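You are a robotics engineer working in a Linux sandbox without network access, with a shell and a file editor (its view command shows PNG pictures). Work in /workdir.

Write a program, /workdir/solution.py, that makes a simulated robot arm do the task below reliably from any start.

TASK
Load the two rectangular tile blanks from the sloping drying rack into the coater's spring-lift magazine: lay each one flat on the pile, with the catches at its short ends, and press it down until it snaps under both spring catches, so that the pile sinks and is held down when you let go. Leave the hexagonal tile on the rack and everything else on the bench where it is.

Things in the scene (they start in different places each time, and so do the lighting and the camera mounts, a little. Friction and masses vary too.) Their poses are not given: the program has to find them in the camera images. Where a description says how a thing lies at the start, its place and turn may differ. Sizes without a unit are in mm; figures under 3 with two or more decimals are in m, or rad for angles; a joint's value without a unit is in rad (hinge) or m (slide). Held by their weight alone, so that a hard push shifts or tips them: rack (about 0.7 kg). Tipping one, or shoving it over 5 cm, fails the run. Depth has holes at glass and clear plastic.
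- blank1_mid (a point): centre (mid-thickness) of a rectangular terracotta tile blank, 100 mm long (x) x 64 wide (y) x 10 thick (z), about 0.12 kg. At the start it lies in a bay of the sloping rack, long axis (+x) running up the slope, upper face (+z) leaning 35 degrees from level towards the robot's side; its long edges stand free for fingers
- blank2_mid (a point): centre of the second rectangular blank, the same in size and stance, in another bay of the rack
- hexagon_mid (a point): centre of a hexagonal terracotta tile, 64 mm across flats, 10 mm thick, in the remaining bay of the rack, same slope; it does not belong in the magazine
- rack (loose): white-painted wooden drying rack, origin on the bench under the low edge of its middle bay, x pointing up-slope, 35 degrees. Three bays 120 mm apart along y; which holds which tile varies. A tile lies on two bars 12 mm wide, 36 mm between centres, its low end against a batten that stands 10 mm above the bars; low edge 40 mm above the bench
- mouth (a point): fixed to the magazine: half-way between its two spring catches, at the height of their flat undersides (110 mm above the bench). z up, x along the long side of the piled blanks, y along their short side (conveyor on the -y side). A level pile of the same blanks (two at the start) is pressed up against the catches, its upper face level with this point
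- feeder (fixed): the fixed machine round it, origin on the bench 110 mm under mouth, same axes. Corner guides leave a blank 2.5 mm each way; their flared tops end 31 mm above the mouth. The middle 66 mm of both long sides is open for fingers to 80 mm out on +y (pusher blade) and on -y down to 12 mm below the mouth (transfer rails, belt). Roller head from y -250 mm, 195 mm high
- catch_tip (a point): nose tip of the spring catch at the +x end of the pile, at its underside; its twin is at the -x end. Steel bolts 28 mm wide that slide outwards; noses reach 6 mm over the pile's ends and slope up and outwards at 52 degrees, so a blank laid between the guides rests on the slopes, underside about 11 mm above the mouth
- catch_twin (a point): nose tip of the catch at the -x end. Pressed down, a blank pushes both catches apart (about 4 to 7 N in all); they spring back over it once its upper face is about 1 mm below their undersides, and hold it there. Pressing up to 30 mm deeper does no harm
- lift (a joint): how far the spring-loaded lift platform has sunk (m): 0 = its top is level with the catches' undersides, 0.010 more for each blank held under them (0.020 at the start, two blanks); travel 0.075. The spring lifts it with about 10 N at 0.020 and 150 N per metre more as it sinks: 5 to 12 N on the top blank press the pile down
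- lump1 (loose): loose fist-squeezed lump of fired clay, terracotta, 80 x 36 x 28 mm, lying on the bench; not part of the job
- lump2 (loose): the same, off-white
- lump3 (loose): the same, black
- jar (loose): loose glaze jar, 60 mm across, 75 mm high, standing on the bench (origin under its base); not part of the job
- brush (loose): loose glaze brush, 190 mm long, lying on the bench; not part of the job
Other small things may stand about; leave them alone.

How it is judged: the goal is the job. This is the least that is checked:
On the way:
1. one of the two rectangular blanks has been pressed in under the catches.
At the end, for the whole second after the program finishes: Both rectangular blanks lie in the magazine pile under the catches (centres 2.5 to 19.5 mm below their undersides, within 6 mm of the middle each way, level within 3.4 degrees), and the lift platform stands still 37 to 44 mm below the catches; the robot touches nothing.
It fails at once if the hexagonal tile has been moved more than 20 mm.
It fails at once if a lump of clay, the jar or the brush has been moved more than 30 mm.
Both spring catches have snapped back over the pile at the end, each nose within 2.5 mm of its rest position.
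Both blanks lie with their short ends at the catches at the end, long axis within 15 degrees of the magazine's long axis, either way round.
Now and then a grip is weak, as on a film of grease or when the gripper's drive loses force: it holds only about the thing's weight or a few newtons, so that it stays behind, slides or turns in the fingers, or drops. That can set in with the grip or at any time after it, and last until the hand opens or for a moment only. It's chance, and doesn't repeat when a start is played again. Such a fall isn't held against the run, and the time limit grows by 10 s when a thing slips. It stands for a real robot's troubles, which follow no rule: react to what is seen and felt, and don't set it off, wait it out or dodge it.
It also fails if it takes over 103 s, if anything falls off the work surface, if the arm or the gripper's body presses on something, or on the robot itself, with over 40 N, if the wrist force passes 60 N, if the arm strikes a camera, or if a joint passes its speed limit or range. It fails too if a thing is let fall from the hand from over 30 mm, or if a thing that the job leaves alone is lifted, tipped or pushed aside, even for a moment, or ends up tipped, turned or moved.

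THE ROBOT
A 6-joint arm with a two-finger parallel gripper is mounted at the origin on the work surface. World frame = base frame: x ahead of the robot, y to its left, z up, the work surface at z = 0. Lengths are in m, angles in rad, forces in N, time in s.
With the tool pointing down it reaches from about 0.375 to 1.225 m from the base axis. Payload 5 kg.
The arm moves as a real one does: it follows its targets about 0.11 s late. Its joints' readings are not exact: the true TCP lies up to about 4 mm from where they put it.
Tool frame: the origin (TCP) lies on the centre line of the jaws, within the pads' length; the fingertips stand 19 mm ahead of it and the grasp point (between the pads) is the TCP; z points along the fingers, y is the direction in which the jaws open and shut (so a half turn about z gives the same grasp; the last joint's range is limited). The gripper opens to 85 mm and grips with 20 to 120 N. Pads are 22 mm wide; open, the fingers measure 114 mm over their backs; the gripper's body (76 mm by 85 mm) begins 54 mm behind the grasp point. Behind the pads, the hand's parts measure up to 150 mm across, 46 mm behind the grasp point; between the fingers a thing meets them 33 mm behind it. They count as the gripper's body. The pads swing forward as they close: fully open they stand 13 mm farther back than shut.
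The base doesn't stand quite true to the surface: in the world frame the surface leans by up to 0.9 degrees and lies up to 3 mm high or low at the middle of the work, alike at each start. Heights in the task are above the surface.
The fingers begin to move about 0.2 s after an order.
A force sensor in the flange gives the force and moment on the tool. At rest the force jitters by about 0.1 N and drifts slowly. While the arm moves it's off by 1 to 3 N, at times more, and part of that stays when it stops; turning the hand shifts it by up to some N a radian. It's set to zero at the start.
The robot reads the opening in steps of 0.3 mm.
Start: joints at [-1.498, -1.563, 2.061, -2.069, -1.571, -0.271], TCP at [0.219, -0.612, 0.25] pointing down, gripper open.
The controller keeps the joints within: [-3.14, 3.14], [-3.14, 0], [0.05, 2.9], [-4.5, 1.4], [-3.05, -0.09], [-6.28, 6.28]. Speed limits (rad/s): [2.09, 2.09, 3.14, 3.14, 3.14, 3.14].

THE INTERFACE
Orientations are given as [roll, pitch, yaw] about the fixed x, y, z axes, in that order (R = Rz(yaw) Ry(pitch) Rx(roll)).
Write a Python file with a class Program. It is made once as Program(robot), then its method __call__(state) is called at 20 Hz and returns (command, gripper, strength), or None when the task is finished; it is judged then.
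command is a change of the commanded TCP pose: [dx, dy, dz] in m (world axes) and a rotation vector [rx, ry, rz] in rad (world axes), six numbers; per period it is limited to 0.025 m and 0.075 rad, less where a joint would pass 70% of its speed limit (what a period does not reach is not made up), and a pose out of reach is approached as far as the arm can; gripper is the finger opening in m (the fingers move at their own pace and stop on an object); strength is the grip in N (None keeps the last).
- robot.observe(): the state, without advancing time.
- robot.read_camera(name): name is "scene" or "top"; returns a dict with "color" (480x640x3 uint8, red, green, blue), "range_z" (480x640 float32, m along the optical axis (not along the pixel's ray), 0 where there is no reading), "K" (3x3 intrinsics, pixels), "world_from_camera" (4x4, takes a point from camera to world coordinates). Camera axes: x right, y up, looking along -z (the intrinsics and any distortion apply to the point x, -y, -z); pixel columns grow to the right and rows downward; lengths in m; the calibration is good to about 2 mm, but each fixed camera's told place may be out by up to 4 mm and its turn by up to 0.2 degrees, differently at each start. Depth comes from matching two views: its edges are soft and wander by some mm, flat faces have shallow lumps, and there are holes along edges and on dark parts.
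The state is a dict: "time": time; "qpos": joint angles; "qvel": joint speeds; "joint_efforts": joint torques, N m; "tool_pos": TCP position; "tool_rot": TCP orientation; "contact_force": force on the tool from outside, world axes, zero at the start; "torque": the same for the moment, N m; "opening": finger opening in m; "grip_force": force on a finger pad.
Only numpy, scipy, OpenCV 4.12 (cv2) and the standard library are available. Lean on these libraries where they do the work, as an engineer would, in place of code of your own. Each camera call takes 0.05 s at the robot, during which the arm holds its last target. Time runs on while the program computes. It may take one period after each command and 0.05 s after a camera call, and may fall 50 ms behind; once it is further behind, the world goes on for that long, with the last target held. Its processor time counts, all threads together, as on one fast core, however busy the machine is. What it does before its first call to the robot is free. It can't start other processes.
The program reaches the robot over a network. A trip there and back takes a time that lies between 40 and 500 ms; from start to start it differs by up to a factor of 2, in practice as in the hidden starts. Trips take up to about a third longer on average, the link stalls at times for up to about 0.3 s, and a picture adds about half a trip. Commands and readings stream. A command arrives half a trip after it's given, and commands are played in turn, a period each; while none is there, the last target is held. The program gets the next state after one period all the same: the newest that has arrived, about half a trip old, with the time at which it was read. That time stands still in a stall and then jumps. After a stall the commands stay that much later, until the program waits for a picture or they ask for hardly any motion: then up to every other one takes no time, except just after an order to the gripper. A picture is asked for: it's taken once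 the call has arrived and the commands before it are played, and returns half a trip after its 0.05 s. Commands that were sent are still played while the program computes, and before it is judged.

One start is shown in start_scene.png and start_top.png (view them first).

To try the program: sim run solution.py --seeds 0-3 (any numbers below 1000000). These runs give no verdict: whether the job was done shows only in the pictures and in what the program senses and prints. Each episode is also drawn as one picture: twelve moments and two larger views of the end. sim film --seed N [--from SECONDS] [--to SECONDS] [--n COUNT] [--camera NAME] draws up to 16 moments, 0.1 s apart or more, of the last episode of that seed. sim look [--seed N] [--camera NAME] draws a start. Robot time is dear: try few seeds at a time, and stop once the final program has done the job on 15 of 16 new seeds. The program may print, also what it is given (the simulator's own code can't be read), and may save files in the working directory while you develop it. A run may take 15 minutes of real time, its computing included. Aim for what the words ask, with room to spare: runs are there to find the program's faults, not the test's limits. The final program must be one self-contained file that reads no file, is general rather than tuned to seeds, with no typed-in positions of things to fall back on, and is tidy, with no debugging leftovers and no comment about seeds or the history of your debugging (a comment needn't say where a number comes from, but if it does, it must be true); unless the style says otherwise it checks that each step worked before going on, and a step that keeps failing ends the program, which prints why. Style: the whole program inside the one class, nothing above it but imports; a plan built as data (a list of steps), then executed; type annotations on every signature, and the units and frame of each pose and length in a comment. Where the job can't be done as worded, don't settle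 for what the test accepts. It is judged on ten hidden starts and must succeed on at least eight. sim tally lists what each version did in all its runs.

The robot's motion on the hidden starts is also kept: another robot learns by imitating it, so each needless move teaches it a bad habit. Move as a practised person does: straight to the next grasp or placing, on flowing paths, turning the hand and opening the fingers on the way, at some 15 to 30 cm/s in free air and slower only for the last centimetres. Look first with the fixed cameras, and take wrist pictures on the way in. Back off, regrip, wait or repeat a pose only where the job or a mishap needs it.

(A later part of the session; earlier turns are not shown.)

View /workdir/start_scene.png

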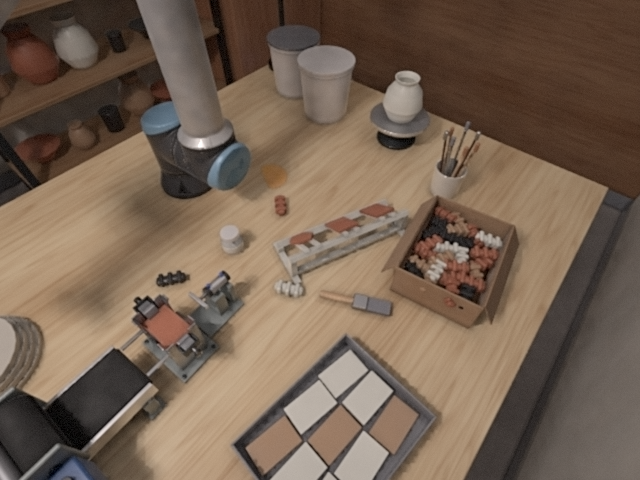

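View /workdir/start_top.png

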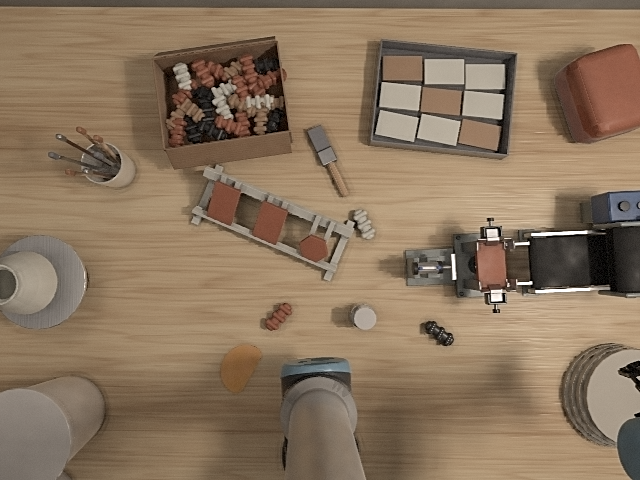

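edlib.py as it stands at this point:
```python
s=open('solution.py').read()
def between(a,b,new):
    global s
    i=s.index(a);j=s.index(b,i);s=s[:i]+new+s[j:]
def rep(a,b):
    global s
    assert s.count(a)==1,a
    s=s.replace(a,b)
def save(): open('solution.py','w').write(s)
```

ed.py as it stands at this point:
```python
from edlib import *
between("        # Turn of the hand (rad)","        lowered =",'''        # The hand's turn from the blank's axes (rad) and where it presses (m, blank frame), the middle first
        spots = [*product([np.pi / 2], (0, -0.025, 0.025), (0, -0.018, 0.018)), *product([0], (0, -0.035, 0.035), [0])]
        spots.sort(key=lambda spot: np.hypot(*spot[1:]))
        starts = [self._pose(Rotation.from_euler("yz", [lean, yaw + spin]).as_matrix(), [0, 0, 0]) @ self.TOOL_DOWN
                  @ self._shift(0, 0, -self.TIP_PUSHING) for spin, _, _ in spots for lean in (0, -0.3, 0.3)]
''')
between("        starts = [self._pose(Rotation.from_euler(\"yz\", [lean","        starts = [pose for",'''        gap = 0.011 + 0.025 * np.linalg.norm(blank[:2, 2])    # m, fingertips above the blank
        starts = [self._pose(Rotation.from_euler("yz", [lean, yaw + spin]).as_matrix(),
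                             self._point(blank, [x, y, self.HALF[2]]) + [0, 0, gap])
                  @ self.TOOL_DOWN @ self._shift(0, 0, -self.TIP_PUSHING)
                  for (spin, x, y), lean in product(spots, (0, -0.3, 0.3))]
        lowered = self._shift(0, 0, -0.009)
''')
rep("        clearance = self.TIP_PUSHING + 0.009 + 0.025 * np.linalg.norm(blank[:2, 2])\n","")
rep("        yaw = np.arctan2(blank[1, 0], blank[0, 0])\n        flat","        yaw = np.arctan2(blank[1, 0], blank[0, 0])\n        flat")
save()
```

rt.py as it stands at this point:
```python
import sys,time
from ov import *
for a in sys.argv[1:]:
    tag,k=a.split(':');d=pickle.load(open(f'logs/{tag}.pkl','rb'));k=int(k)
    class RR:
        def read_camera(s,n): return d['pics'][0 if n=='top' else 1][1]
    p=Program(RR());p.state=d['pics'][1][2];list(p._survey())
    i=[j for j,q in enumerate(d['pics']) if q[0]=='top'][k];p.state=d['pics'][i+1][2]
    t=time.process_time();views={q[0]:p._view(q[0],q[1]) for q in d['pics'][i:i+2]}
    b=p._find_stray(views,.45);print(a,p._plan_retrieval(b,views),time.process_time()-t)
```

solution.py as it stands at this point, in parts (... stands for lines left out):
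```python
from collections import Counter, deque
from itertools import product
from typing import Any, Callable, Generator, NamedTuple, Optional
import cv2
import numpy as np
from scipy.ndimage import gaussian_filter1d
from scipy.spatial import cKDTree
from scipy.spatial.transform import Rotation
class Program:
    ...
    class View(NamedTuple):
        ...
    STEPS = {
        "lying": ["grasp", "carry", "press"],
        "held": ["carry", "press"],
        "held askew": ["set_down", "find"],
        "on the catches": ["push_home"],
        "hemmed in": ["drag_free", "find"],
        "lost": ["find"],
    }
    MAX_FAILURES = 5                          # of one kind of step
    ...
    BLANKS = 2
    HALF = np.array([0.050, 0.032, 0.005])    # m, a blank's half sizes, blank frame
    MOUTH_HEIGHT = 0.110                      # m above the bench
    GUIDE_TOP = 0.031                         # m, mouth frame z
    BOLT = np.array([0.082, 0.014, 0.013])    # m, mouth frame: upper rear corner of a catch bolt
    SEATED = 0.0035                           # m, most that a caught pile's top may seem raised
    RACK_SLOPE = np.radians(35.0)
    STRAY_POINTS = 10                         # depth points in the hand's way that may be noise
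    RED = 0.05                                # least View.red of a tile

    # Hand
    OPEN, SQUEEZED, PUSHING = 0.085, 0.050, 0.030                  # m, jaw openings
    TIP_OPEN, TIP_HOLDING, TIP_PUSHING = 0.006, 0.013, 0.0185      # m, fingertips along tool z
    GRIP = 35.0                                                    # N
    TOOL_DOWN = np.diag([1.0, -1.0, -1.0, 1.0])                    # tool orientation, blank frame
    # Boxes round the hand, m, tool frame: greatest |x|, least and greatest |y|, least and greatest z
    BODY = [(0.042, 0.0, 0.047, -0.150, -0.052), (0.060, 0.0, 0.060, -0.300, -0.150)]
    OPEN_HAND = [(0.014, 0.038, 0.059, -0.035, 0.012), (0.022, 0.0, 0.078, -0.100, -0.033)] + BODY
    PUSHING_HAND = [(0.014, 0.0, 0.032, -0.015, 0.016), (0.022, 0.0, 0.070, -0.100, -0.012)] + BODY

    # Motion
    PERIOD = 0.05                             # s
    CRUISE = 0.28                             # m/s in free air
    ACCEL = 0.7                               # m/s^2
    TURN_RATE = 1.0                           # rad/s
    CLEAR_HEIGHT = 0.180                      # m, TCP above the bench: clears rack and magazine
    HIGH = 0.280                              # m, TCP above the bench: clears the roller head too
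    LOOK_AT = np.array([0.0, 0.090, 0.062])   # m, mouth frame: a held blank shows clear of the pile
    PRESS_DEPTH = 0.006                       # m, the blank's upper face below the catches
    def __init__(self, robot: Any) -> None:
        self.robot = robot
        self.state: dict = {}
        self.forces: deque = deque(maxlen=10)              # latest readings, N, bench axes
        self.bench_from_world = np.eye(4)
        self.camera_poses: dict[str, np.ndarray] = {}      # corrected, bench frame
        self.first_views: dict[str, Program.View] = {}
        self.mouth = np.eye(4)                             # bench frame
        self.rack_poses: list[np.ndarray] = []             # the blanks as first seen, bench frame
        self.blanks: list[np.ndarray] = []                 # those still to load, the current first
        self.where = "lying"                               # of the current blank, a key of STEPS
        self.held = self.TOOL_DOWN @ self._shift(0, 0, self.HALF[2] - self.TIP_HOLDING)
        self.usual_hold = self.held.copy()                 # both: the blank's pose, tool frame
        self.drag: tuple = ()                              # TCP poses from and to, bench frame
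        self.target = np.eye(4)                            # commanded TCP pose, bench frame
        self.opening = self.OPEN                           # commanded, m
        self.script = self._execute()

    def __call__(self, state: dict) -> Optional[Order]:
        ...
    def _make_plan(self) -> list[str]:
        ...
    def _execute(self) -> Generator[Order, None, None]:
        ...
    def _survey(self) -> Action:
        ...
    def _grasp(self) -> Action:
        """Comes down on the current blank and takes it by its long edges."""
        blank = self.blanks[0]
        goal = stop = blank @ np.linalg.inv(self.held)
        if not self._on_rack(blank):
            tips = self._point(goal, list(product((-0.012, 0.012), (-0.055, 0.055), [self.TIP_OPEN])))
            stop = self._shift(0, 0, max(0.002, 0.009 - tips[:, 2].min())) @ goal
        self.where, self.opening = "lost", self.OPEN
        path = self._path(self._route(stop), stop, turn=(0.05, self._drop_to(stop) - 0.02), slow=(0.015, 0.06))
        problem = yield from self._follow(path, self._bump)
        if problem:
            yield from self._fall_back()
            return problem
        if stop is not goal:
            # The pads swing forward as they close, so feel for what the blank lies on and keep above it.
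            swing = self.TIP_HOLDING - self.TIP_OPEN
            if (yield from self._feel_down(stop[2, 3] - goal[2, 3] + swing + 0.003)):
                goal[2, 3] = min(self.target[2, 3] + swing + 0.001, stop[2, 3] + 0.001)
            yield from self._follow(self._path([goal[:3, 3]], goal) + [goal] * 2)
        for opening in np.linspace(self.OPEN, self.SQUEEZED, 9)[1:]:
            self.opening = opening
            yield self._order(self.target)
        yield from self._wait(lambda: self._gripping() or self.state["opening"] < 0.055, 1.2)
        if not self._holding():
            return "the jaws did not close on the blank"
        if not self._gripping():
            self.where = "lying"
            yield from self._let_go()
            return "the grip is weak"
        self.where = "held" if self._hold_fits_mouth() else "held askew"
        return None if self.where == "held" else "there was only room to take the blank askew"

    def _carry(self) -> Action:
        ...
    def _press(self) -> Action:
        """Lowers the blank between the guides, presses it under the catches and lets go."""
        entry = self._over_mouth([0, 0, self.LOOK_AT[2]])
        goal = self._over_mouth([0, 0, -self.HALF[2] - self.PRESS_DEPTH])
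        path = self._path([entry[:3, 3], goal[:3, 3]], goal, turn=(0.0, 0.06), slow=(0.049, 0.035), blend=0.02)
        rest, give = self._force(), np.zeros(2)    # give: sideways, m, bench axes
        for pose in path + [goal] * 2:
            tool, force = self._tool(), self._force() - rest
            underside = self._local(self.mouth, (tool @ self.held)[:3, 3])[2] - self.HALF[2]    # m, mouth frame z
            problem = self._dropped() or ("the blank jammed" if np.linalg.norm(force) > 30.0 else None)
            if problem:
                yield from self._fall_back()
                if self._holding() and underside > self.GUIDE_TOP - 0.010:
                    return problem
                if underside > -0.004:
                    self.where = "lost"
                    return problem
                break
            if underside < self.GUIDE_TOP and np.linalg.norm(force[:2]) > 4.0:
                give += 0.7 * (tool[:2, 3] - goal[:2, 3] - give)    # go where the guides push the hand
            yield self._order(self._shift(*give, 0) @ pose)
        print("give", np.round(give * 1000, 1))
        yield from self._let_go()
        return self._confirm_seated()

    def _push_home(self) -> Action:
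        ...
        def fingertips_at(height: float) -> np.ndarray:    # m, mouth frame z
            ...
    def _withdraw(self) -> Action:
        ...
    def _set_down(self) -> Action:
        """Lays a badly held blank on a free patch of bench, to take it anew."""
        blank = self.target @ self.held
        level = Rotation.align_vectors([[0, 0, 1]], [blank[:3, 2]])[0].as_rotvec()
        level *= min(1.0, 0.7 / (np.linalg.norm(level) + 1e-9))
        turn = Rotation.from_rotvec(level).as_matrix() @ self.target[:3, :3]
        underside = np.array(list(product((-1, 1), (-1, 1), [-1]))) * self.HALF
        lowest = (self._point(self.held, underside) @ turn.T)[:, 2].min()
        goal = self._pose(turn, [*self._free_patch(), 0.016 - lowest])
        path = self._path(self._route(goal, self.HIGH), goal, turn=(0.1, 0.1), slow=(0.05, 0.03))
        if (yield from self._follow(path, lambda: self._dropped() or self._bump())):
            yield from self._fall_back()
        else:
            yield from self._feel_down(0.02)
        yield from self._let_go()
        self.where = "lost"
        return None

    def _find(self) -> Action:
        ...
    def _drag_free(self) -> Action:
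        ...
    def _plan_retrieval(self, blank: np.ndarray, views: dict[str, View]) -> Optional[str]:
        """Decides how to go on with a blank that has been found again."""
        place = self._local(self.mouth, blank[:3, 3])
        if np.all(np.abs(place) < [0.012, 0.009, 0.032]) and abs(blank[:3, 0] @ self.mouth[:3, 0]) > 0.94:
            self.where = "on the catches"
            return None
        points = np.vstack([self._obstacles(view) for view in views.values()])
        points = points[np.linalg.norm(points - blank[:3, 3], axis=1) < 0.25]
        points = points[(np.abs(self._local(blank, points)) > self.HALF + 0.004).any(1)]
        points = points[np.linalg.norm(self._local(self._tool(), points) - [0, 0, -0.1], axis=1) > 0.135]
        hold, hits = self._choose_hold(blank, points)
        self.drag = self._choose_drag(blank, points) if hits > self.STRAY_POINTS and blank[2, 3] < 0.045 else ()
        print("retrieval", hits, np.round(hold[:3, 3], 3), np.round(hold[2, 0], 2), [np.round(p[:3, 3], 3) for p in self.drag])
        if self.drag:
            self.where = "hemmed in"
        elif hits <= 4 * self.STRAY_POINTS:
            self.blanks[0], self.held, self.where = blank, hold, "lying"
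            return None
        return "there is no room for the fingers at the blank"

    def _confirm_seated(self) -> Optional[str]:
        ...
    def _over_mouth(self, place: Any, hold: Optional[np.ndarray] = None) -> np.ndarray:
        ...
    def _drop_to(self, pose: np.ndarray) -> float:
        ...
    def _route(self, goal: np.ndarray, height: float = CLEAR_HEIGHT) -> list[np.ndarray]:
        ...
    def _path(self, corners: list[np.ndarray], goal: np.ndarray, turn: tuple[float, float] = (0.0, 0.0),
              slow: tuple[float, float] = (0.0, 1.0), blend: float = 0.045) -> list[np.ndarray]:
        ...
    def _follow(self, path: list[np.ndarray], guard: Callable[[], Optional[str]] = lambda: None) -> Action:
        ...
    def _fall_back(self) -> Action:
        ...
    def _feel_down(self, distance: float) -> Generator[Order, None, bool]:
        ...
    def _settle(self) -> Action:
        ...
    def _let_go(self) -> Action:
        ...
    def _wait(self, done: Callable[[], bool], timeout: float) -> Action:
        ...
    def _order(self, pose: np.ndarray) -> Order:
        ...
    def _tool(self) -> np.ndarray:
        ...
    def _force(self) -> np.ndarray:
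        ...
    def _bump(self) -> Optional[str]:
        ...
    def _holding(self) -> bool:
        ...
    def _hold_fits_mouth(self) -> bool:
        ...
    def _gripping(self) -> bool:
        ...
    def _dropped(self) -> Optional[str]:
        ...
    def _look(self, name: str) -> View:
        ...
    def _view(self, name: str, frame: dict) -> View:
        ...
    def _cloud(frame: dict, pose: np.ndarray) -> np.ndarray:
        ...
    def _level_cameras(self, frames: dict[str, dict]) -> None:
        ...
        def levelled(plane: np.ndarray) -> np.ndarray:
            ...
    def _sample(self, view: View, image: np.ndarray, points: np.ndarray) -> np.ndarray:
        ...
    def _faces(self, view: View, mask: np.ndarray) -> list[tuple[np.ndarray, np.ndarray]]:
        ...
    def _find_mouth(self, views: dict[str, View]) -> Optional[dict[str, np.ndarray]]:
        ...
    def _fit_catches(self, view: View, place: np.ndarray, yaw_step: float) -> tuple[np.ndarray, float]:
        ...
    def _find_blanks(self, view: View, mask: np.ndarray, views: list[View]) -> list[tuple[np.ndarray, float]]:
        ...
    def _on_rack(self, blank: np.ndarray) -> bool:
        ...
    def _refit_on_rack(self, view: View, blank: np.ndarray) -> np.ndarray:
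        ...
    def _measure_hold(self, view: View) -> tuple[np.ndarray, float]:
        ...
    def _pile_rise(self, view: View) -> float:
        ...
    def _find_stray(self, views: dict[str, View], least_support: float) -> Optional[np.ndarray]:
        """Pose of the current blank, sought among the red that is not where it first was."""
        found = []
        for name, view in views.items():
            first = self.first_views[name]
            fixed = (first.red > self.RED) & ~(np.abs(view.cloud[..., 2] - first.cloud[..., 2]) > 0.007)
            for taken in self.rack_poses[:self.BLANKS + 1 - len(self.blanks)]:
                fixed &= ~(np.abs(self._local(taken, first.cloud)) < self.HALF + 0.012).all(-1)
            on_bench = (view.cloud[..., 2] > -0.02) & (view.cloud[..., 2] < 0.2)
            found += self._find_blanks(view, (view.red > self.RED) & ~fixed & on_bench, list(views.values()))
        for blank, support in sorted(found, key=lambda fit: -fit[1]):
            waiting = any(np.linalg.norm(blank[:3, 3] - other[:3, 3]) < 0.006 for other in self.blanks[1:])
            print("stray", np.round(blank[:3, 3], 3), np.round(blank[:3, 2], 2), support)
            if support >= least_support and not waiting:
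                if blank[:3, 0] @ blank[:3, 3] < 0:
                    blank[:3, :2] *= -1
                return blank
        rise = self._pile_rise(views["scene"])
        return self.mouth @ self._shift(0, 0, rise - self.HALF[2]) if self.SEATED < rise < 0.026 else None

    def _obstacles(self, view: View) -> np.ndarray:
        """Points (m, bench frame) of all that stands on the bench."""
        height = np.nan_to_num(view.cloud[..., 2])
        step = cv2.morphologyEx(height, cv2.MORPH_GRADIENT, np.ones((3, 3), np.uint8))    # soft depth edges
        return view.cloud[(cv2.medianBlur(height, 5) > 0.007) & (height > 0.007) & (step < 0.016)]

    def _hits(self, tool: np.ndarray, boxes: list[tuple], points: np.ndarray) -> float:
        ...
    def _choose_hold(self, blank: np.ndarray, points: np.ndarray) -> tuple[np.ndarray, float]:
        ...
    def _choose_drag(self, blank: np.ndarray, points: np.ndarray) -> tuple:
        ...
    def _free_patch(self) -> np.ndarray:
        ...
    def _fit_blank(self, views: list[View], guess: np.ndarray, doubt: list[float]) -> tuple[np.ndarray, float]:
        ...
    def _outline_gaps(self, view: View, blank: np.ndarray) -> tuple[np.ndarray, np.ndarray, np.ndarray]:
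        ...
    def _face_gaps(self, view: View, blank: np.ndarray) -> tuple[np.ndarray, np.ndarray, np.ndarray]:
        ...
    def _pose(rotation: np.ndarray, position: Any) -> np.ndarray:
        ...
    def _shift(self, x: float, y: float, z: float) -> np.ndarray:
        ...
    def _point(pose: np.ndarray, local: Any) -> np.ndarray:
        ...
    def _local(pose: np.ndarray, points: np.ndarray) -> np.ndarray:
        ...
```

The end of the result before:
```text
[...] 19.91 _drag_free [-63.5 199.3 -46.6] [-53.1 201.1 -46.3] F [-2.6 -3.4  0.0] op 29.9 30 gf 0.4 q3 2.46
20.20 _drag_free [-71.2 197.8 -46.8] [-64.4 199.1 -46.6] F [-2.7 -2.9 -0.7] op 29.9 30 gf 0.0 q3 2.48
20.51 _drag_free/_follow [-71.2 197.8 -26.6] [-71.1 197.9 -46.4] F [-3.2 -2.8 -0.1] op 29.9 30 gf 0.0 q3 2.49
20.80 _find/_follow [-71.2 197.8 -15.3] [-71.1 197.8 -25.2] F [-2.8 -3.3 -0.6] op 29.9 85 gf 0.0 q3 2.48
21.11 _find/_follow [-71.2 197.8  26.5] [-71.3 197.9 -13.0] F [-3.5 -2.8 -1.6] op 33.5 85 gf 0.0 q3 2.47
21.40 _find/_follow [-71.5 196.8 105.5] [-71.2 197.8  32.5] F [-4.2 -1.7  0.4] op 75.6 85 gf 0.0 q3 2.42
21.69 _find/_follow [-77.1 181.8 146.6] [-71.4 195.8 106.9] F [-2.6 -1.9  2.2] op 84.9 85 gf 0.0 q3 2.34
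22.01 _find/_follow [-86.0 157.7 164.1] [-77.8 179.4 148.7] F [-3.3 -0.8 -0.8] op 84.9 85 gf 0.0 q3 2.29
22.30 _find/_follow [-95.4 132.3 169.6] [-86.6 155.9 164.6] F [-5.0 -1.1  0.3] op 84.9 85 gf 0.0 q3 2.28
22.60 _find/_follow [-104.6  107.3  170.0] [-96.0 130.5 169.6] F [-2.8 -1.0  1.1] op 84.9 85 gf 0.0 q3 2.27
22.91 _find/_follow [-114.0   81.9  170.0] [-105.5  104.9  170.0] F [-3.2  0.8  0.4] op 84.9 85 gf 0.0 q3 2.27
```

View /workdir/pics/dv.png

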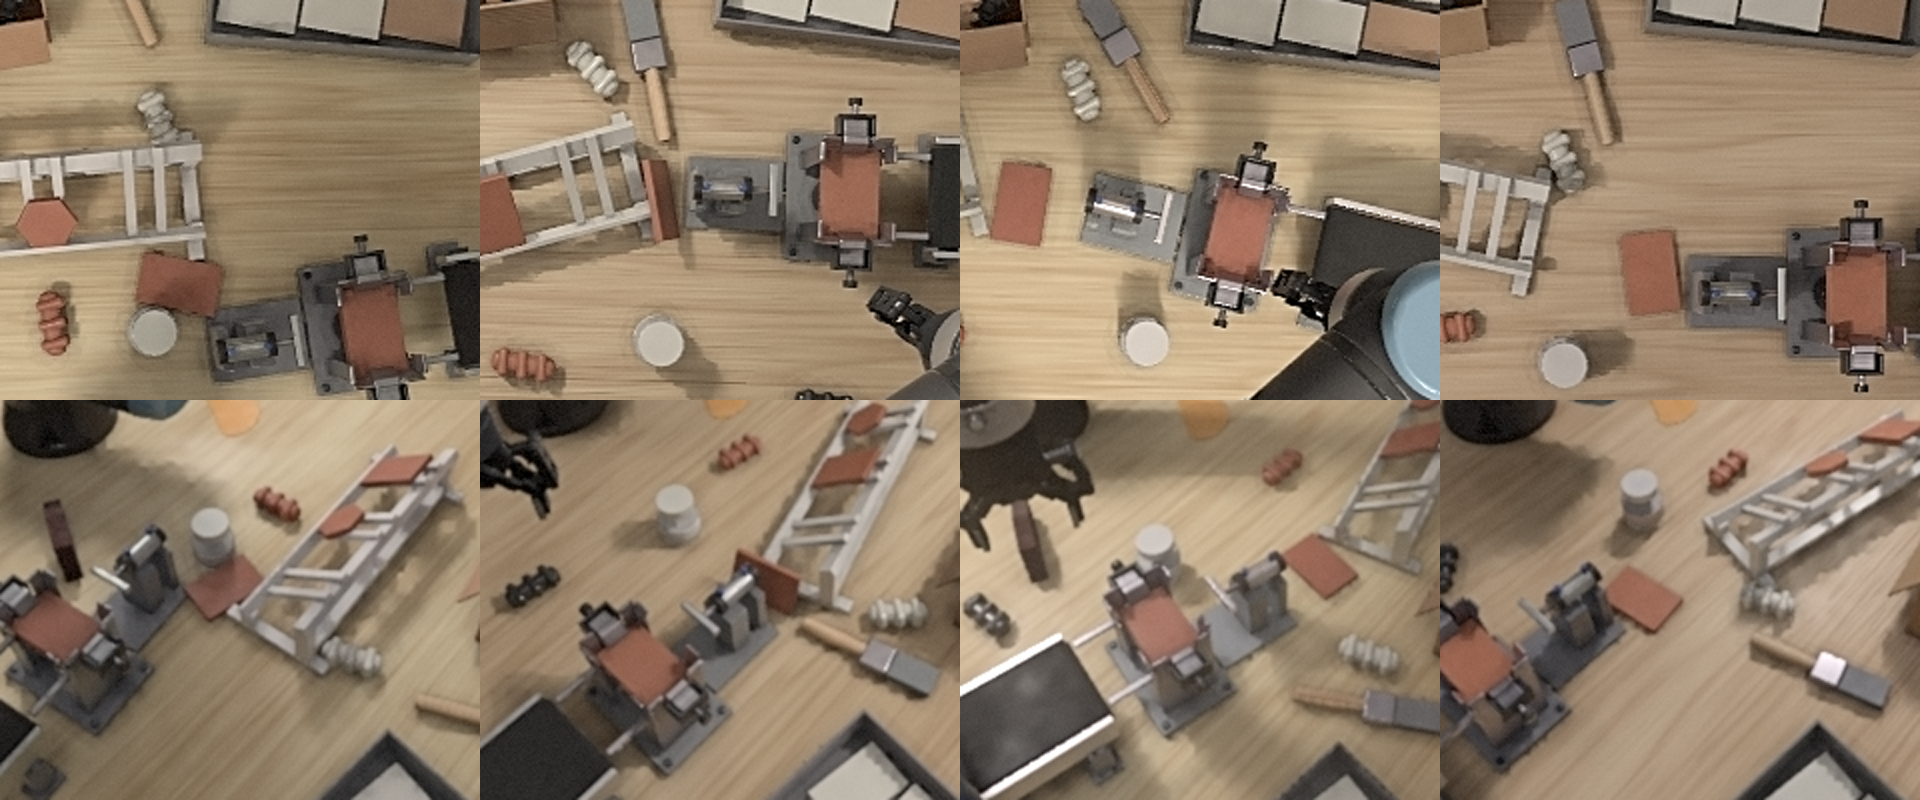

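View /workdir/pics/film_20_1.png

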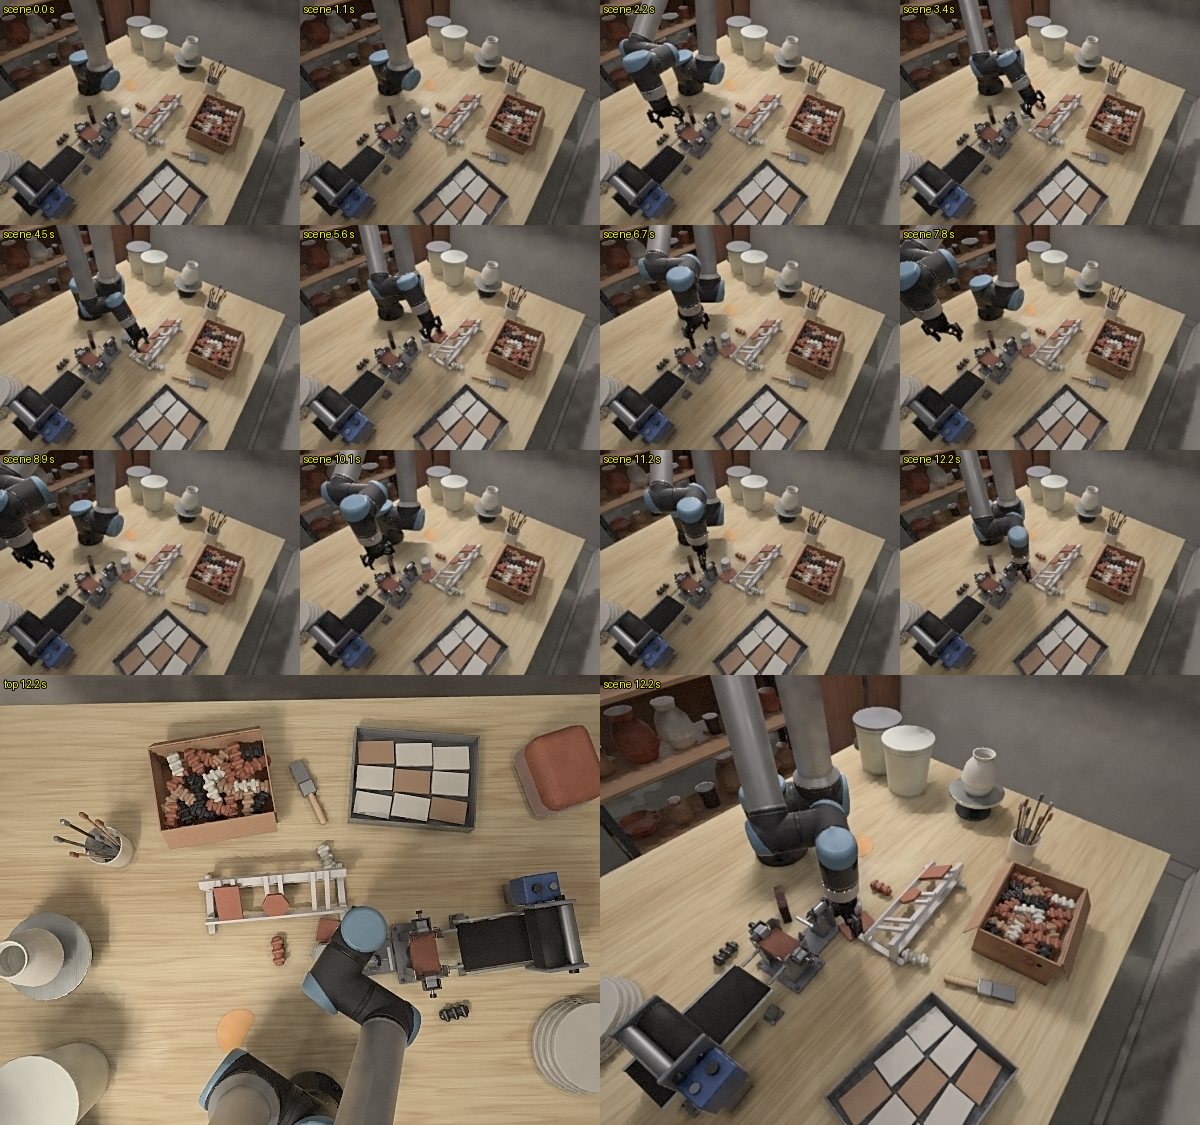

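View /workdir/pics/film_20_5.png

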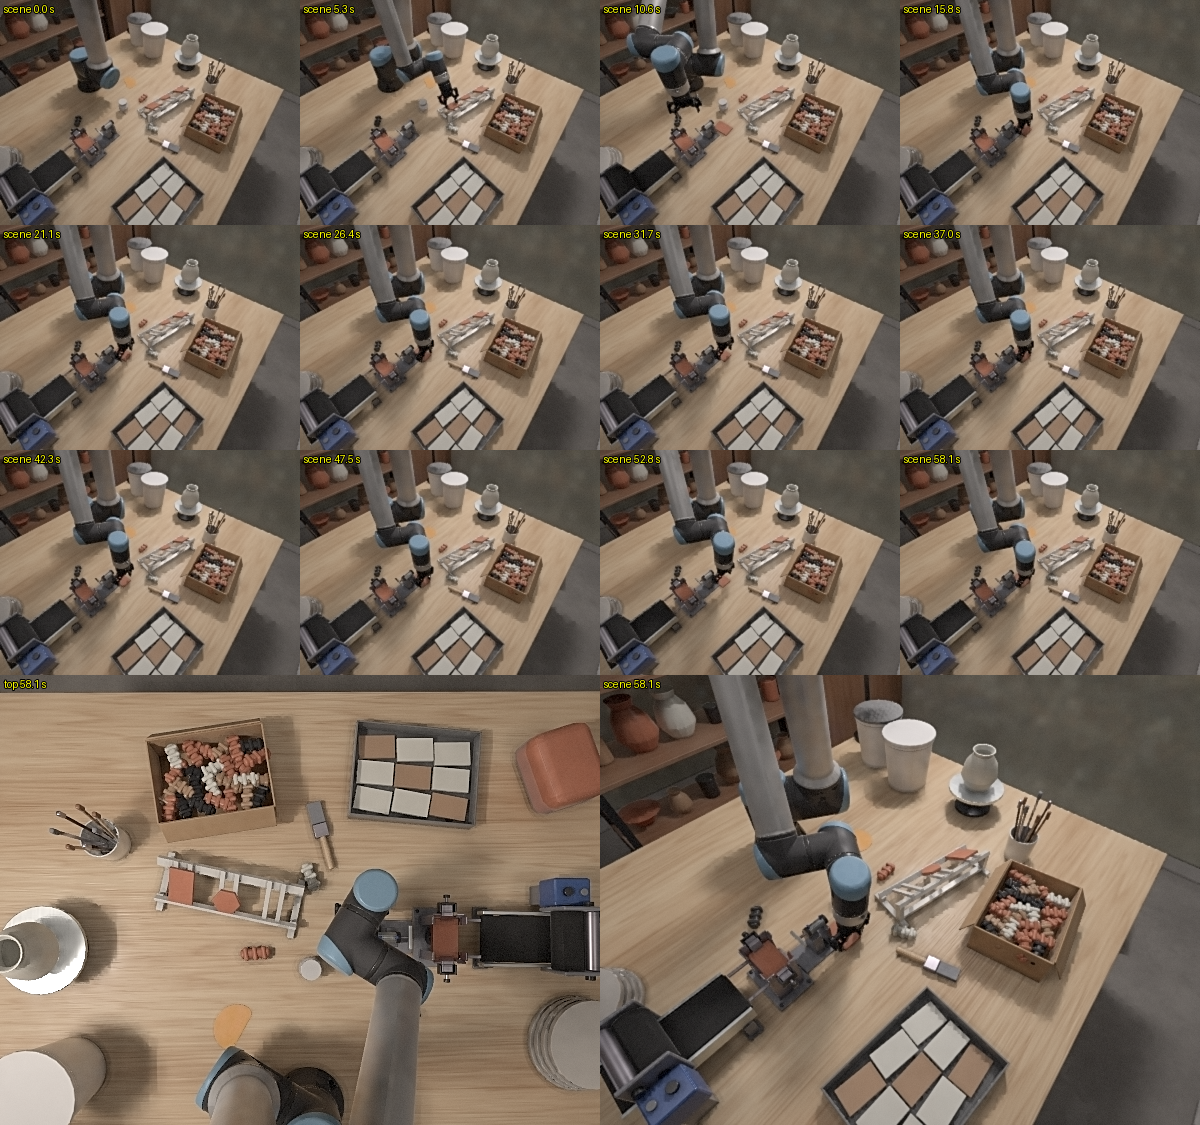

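```bash
cd /workdir; cat > ed.py <<'E'
from edlib import *
rep("lambda: self._dropped() or self._bump())):","lambda: self._bump() if self.target[2, 3] < 0.1 and near() else None)):")
between("        if (yield from self._follow(path, lambda: self._bump() if","        yield from self._let_go()",'''        final = 30    # periods: the slow last stretch
        yield from self._follow(path[:-final], self._dropped)
        if self._holding():
            if (yield from self._follow(path[-final:], self._bump)):
                yield from self._fall_back()
            else:
                yield from self._feel_down(0.02)
''')
rep("0.009 - tips[:, 2].min()","0.013 - tips[:, 2].min()")
between("            if (yield from self._feel_down(stop","            yield from self._follow(self._path([goal[:3, 3]], goal) + [goal] * 2)",'''            if (yield from self._feel_down(stop[2, 3] - goal[2, 3] + swing + 0.003)):
                if self.target[2, 3] + swing - goal[2, 3] > 0.004:
                    self.felt += [self._point(self.target, [0, y, 0]) for y in (-0.048, 0.048)] * 2 * self.STRAY_POINTS
                    return "a fingertip came down on something beside the blank"
                goal[2, 3] = self.target[2, 3] + swing + 0.0015
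''')
rep("        self.drag: tuple","        self.felt: list[np.ndarray] = []                   # obstacles met by touch, m, bench frame\n        self.drag: tuple")
rep("points = np.vstack([self._obstacles(view) for view in views.values()])","points = np.vstack([self._obstacles(view) for view in views.values()] + self.felt)")
rep('''        step = cv2.morphologyEx(height, cv2.MORPH_GRADIENT, np.ones((3, 3), np.uint8))    # soft depth edges
''','''        # Soft depth edges seen at a slant trail points through free space; those lie far apart.
        apart = cv2.morphologyEx(np.nan_to_num(view.cloud), cv2.MORPH_GRADIENT, np.ones((3, 3), np.uint8))
''')
rep("(step < 0.016)","(apart[..., :2].max(-1) < 0.014)")
rep("elif hits <= 4 * self.STRAY_POINTS","elif hits <= 1.5 * self.STRAY_POINTS")
rep("(0.042, 0.0, 0.047, -0.150, -0.052)","(0.045, 0.0, 0.050, -0.150, -0.050)")
rep("(0.022, 0.0, 0.078, -0.100, -0.033)","(0.025, 0.0, 0.081, -0.100, -0.031)")
rep("blank[:3, 0] @ blank[:3, 3] < 0","blank[:3, 0] @ self.target[:3, 0] < 0")
save()
E
python3 ed.py; OMP_NUM_THREADS=1 python3 rt.py 404_288:1 557_268:1 527_173:1 437_346:1 437_346:-1 554_329:1 554_329:3 537_276:-1; cat solution.py devtail.py inj.py > devi.py; sim run devi.py --seeds 4,5,6,7 | grep -v strips
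```

```text
stray [ 0.461 -0.076  0.009] [0.06 0.02 1.  ] 0.9864864864864865
retrieval 81.0 [-0.035  0.     0.003] 0.15 []
404_288:1 there is no room for the fingers at the blank 0.18931929199999997
stray [ 0.548 -0.055  0.033] [ 0.15 -0.87  0.48] 0.7432432432432432
retrieval inf [0.    0.    0.008] 0.0 [array([ 0.549, -0.059,  0.087]), array([ 0.46 , -0.074,  0.087])]
557_268:1 there is no room for the fingers at the blank 0.15017385699999997
stray [0.568 0.083 0.005] [-0.01  0.05  1.  ] 1.0
retrieval 2.0 [-0.02   0.     0.008] 0.0 []
527_173:1 None 0.07766747200000002
stray [ 0.466 -0.123  0.004] [0.02 0.03 1.  ] 1.0
retrieval 0.0 [-0.035  0.     0.008] 0.0 []
437_346:1 None 0.07981848999999996
stray [ 0.464 -0.136  0.004] [-0.01  0.03  1.  ] 0.918918918918919
retrieval 0.0 [-0.035  0.     0.013] -0.15 []
437_346:-1 None 0.08499361199999989
stray [ 0.548 -0.077  0.004] [-0.01  0.05  1.  ] 0.7972972972972973
retrieval 46.0 [-0.007  0.     0.005] 0.43 [array([ 0.548, -0.077,  0.04 ]), array([ 0.536, -0.115,  0.04 ])]
554_329:1 there is no room for the fingers at the blank 0.1584972899999999
stray [ 0.545 -0.086  0.004] [-0.03  0.01  1.  ] 0.9594594594594594
retrieval 3.0 [0.008 0.    0.008] 0.0 []
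554_329:3 None 0.0741014080000002
stray [ 0.485 -0.113  0.009] [-0.1   0.03  0.99] 1.0
retrieval 0.0 [0.    0.    0.008] 0.0 []
537_276:-1 None 0.06523041399999996
seed 4: ran (67.58 s, 0.46 s of it while the program computed)
  peaks (forces smoothed over 0.04 s; joint_speed as a share of its limit): {'wrist_N': 29.31, 'joint_speed': 0.35}
  printed:
    inject 6.25 0.8425990139559982
    6.8 s, carry: the blank has left the fingers
    stray [0.568 0.083 0.004] [-0.01  0.05  1.  ] 0.9864864864864865
    retrieval 1.0 [-0.02   0.     0.008] 0.0 []
    18.0 s, grasp: there was only room to take the blank askew
    stray [0.567 0.076 0.005] [-0.    0.07  1.  ] 1.0
    retrieval 3.0 [-0.008  0.     0.009] -0.15 []
    30.4 s, grasp: there was only room to take the blank askew
    stray [0.431 0.045 0.005] [-0.02  0.05  1.  ] 1.0
    retrieval 0.0 [0.    0.    0.008] 0.0 []
    log 527_173
    pitch 3.2
    held 0.58 [-3.   3.2 12.4]
    give [0. 0.]
    rise -0.3
    pitch 1.6
    held 0.57 [-5.1  3.3  9.2]
    give [0. 0.]
    rise -1.0
    rise -0.8
    Both blanks are held under the catches.
    log 527_173
seed 5: ran (58.21 s, 0.33 s of it while the program computed)
  peaks (forces smoothed over 0.04 s; joint_speed as a share of its limit): {'wrist_N': 36.29, 'joint_speed': 0.4}
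  printed:
    inject 6.3667 0.5906436677750281
    6.9 s, carry: the blank has left the fingers
    stray [ 0.465 -0.123  0.004] [0.02 0.03 1.  ] 1.0
    retrieval 0.0 [-0.035  0.     0.008] 0.0 []
    log 437_346
    18.2 s, grasp: there was only room to take the blank askew
    stray [ 0.554 -0.187  0.005] [-0.01  0.02  1.  ] 1.0
    retrieval 0.0 [0.    0.    0.008] 0.0 []
    log 437_346
    pitch 1.1
    held 0.62 [ 1.2  5.  11.8]
    give [0. 0.]
    rise -0.0
    pitch -1.9
    held 0.64 [-5.4  4.5  7.3]
    give [0. 0.]
    rise 0.2
    rise 0.7
    Both blanks are held under the catches.
    log 437_346
seed 6: ran (38.0 s, 0.17 s of it while the program computed)
  peaks (forces smoothed over 0.04 s; joint_speed as a share of its limit): {'wrist_N': 30.82, 'joint_speed': 0.41}
  printed:
    inject 6.775 0.6693087948181684
    7.3 s, carry: the blank has left the fingers
    stray [0.532 0.017 0.005] [-0.01  0.03  1.  ] 1.0
    retrieval 5.0 [0.    0.    0.008] 0.0 []
    log 548_353
    pitch 3.6
    held 0.61 [-3.1  2.2  9.3]
    give [0. 0.]
    rise 0.2
    pitch 1.2
    held 0.58 [-5.7  2.1  8. ]
    give [0. 0.]
    rise 1.0
    rise 0.3
    Both blanks are held under the catches.
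    log 548_353
seed 7: ran (37.5 s, 0.22 s of it while the program computed)
  peaks (forces smoothed over 0.04 s; joint_speed as a share of its limit): {'wrist_N': 27.07, 'joint_speed': 0.41}
  printed:
    inject 7.0333 0.5896291015882963
    7.6 s, carry: the blank has left the fingers
    stray [0.512 0.004 0.005] [-0.    0.04  1.  ] 1.0
    retrieval 0.0 [0.    0.    0.008] 0.0 []
    log 518_298
    pitch 0.2
    held 0.58 [ 1.   2.3 11.8]
    give [ 0.4 -0.3]
    rise -0.2
    pitch -0.5
    held 0.62 [-1.2  1.4 11. ]
    give [ 0.3 -0.2]
    rise 0.7
    rise 0.3
    Both blanks are held under the catches.
    log 518_298
seed 4 drawn, picture: /workdir/pics/film_24_4.png
seed 5 drawn, picture: /workdir/pics/film_24_5.png
seed 6 drawn, picture: /workdir/pics/film_24_6.png
seed 7 drawn, picture: /workdir/pics/film_24_7.png
4 run
```

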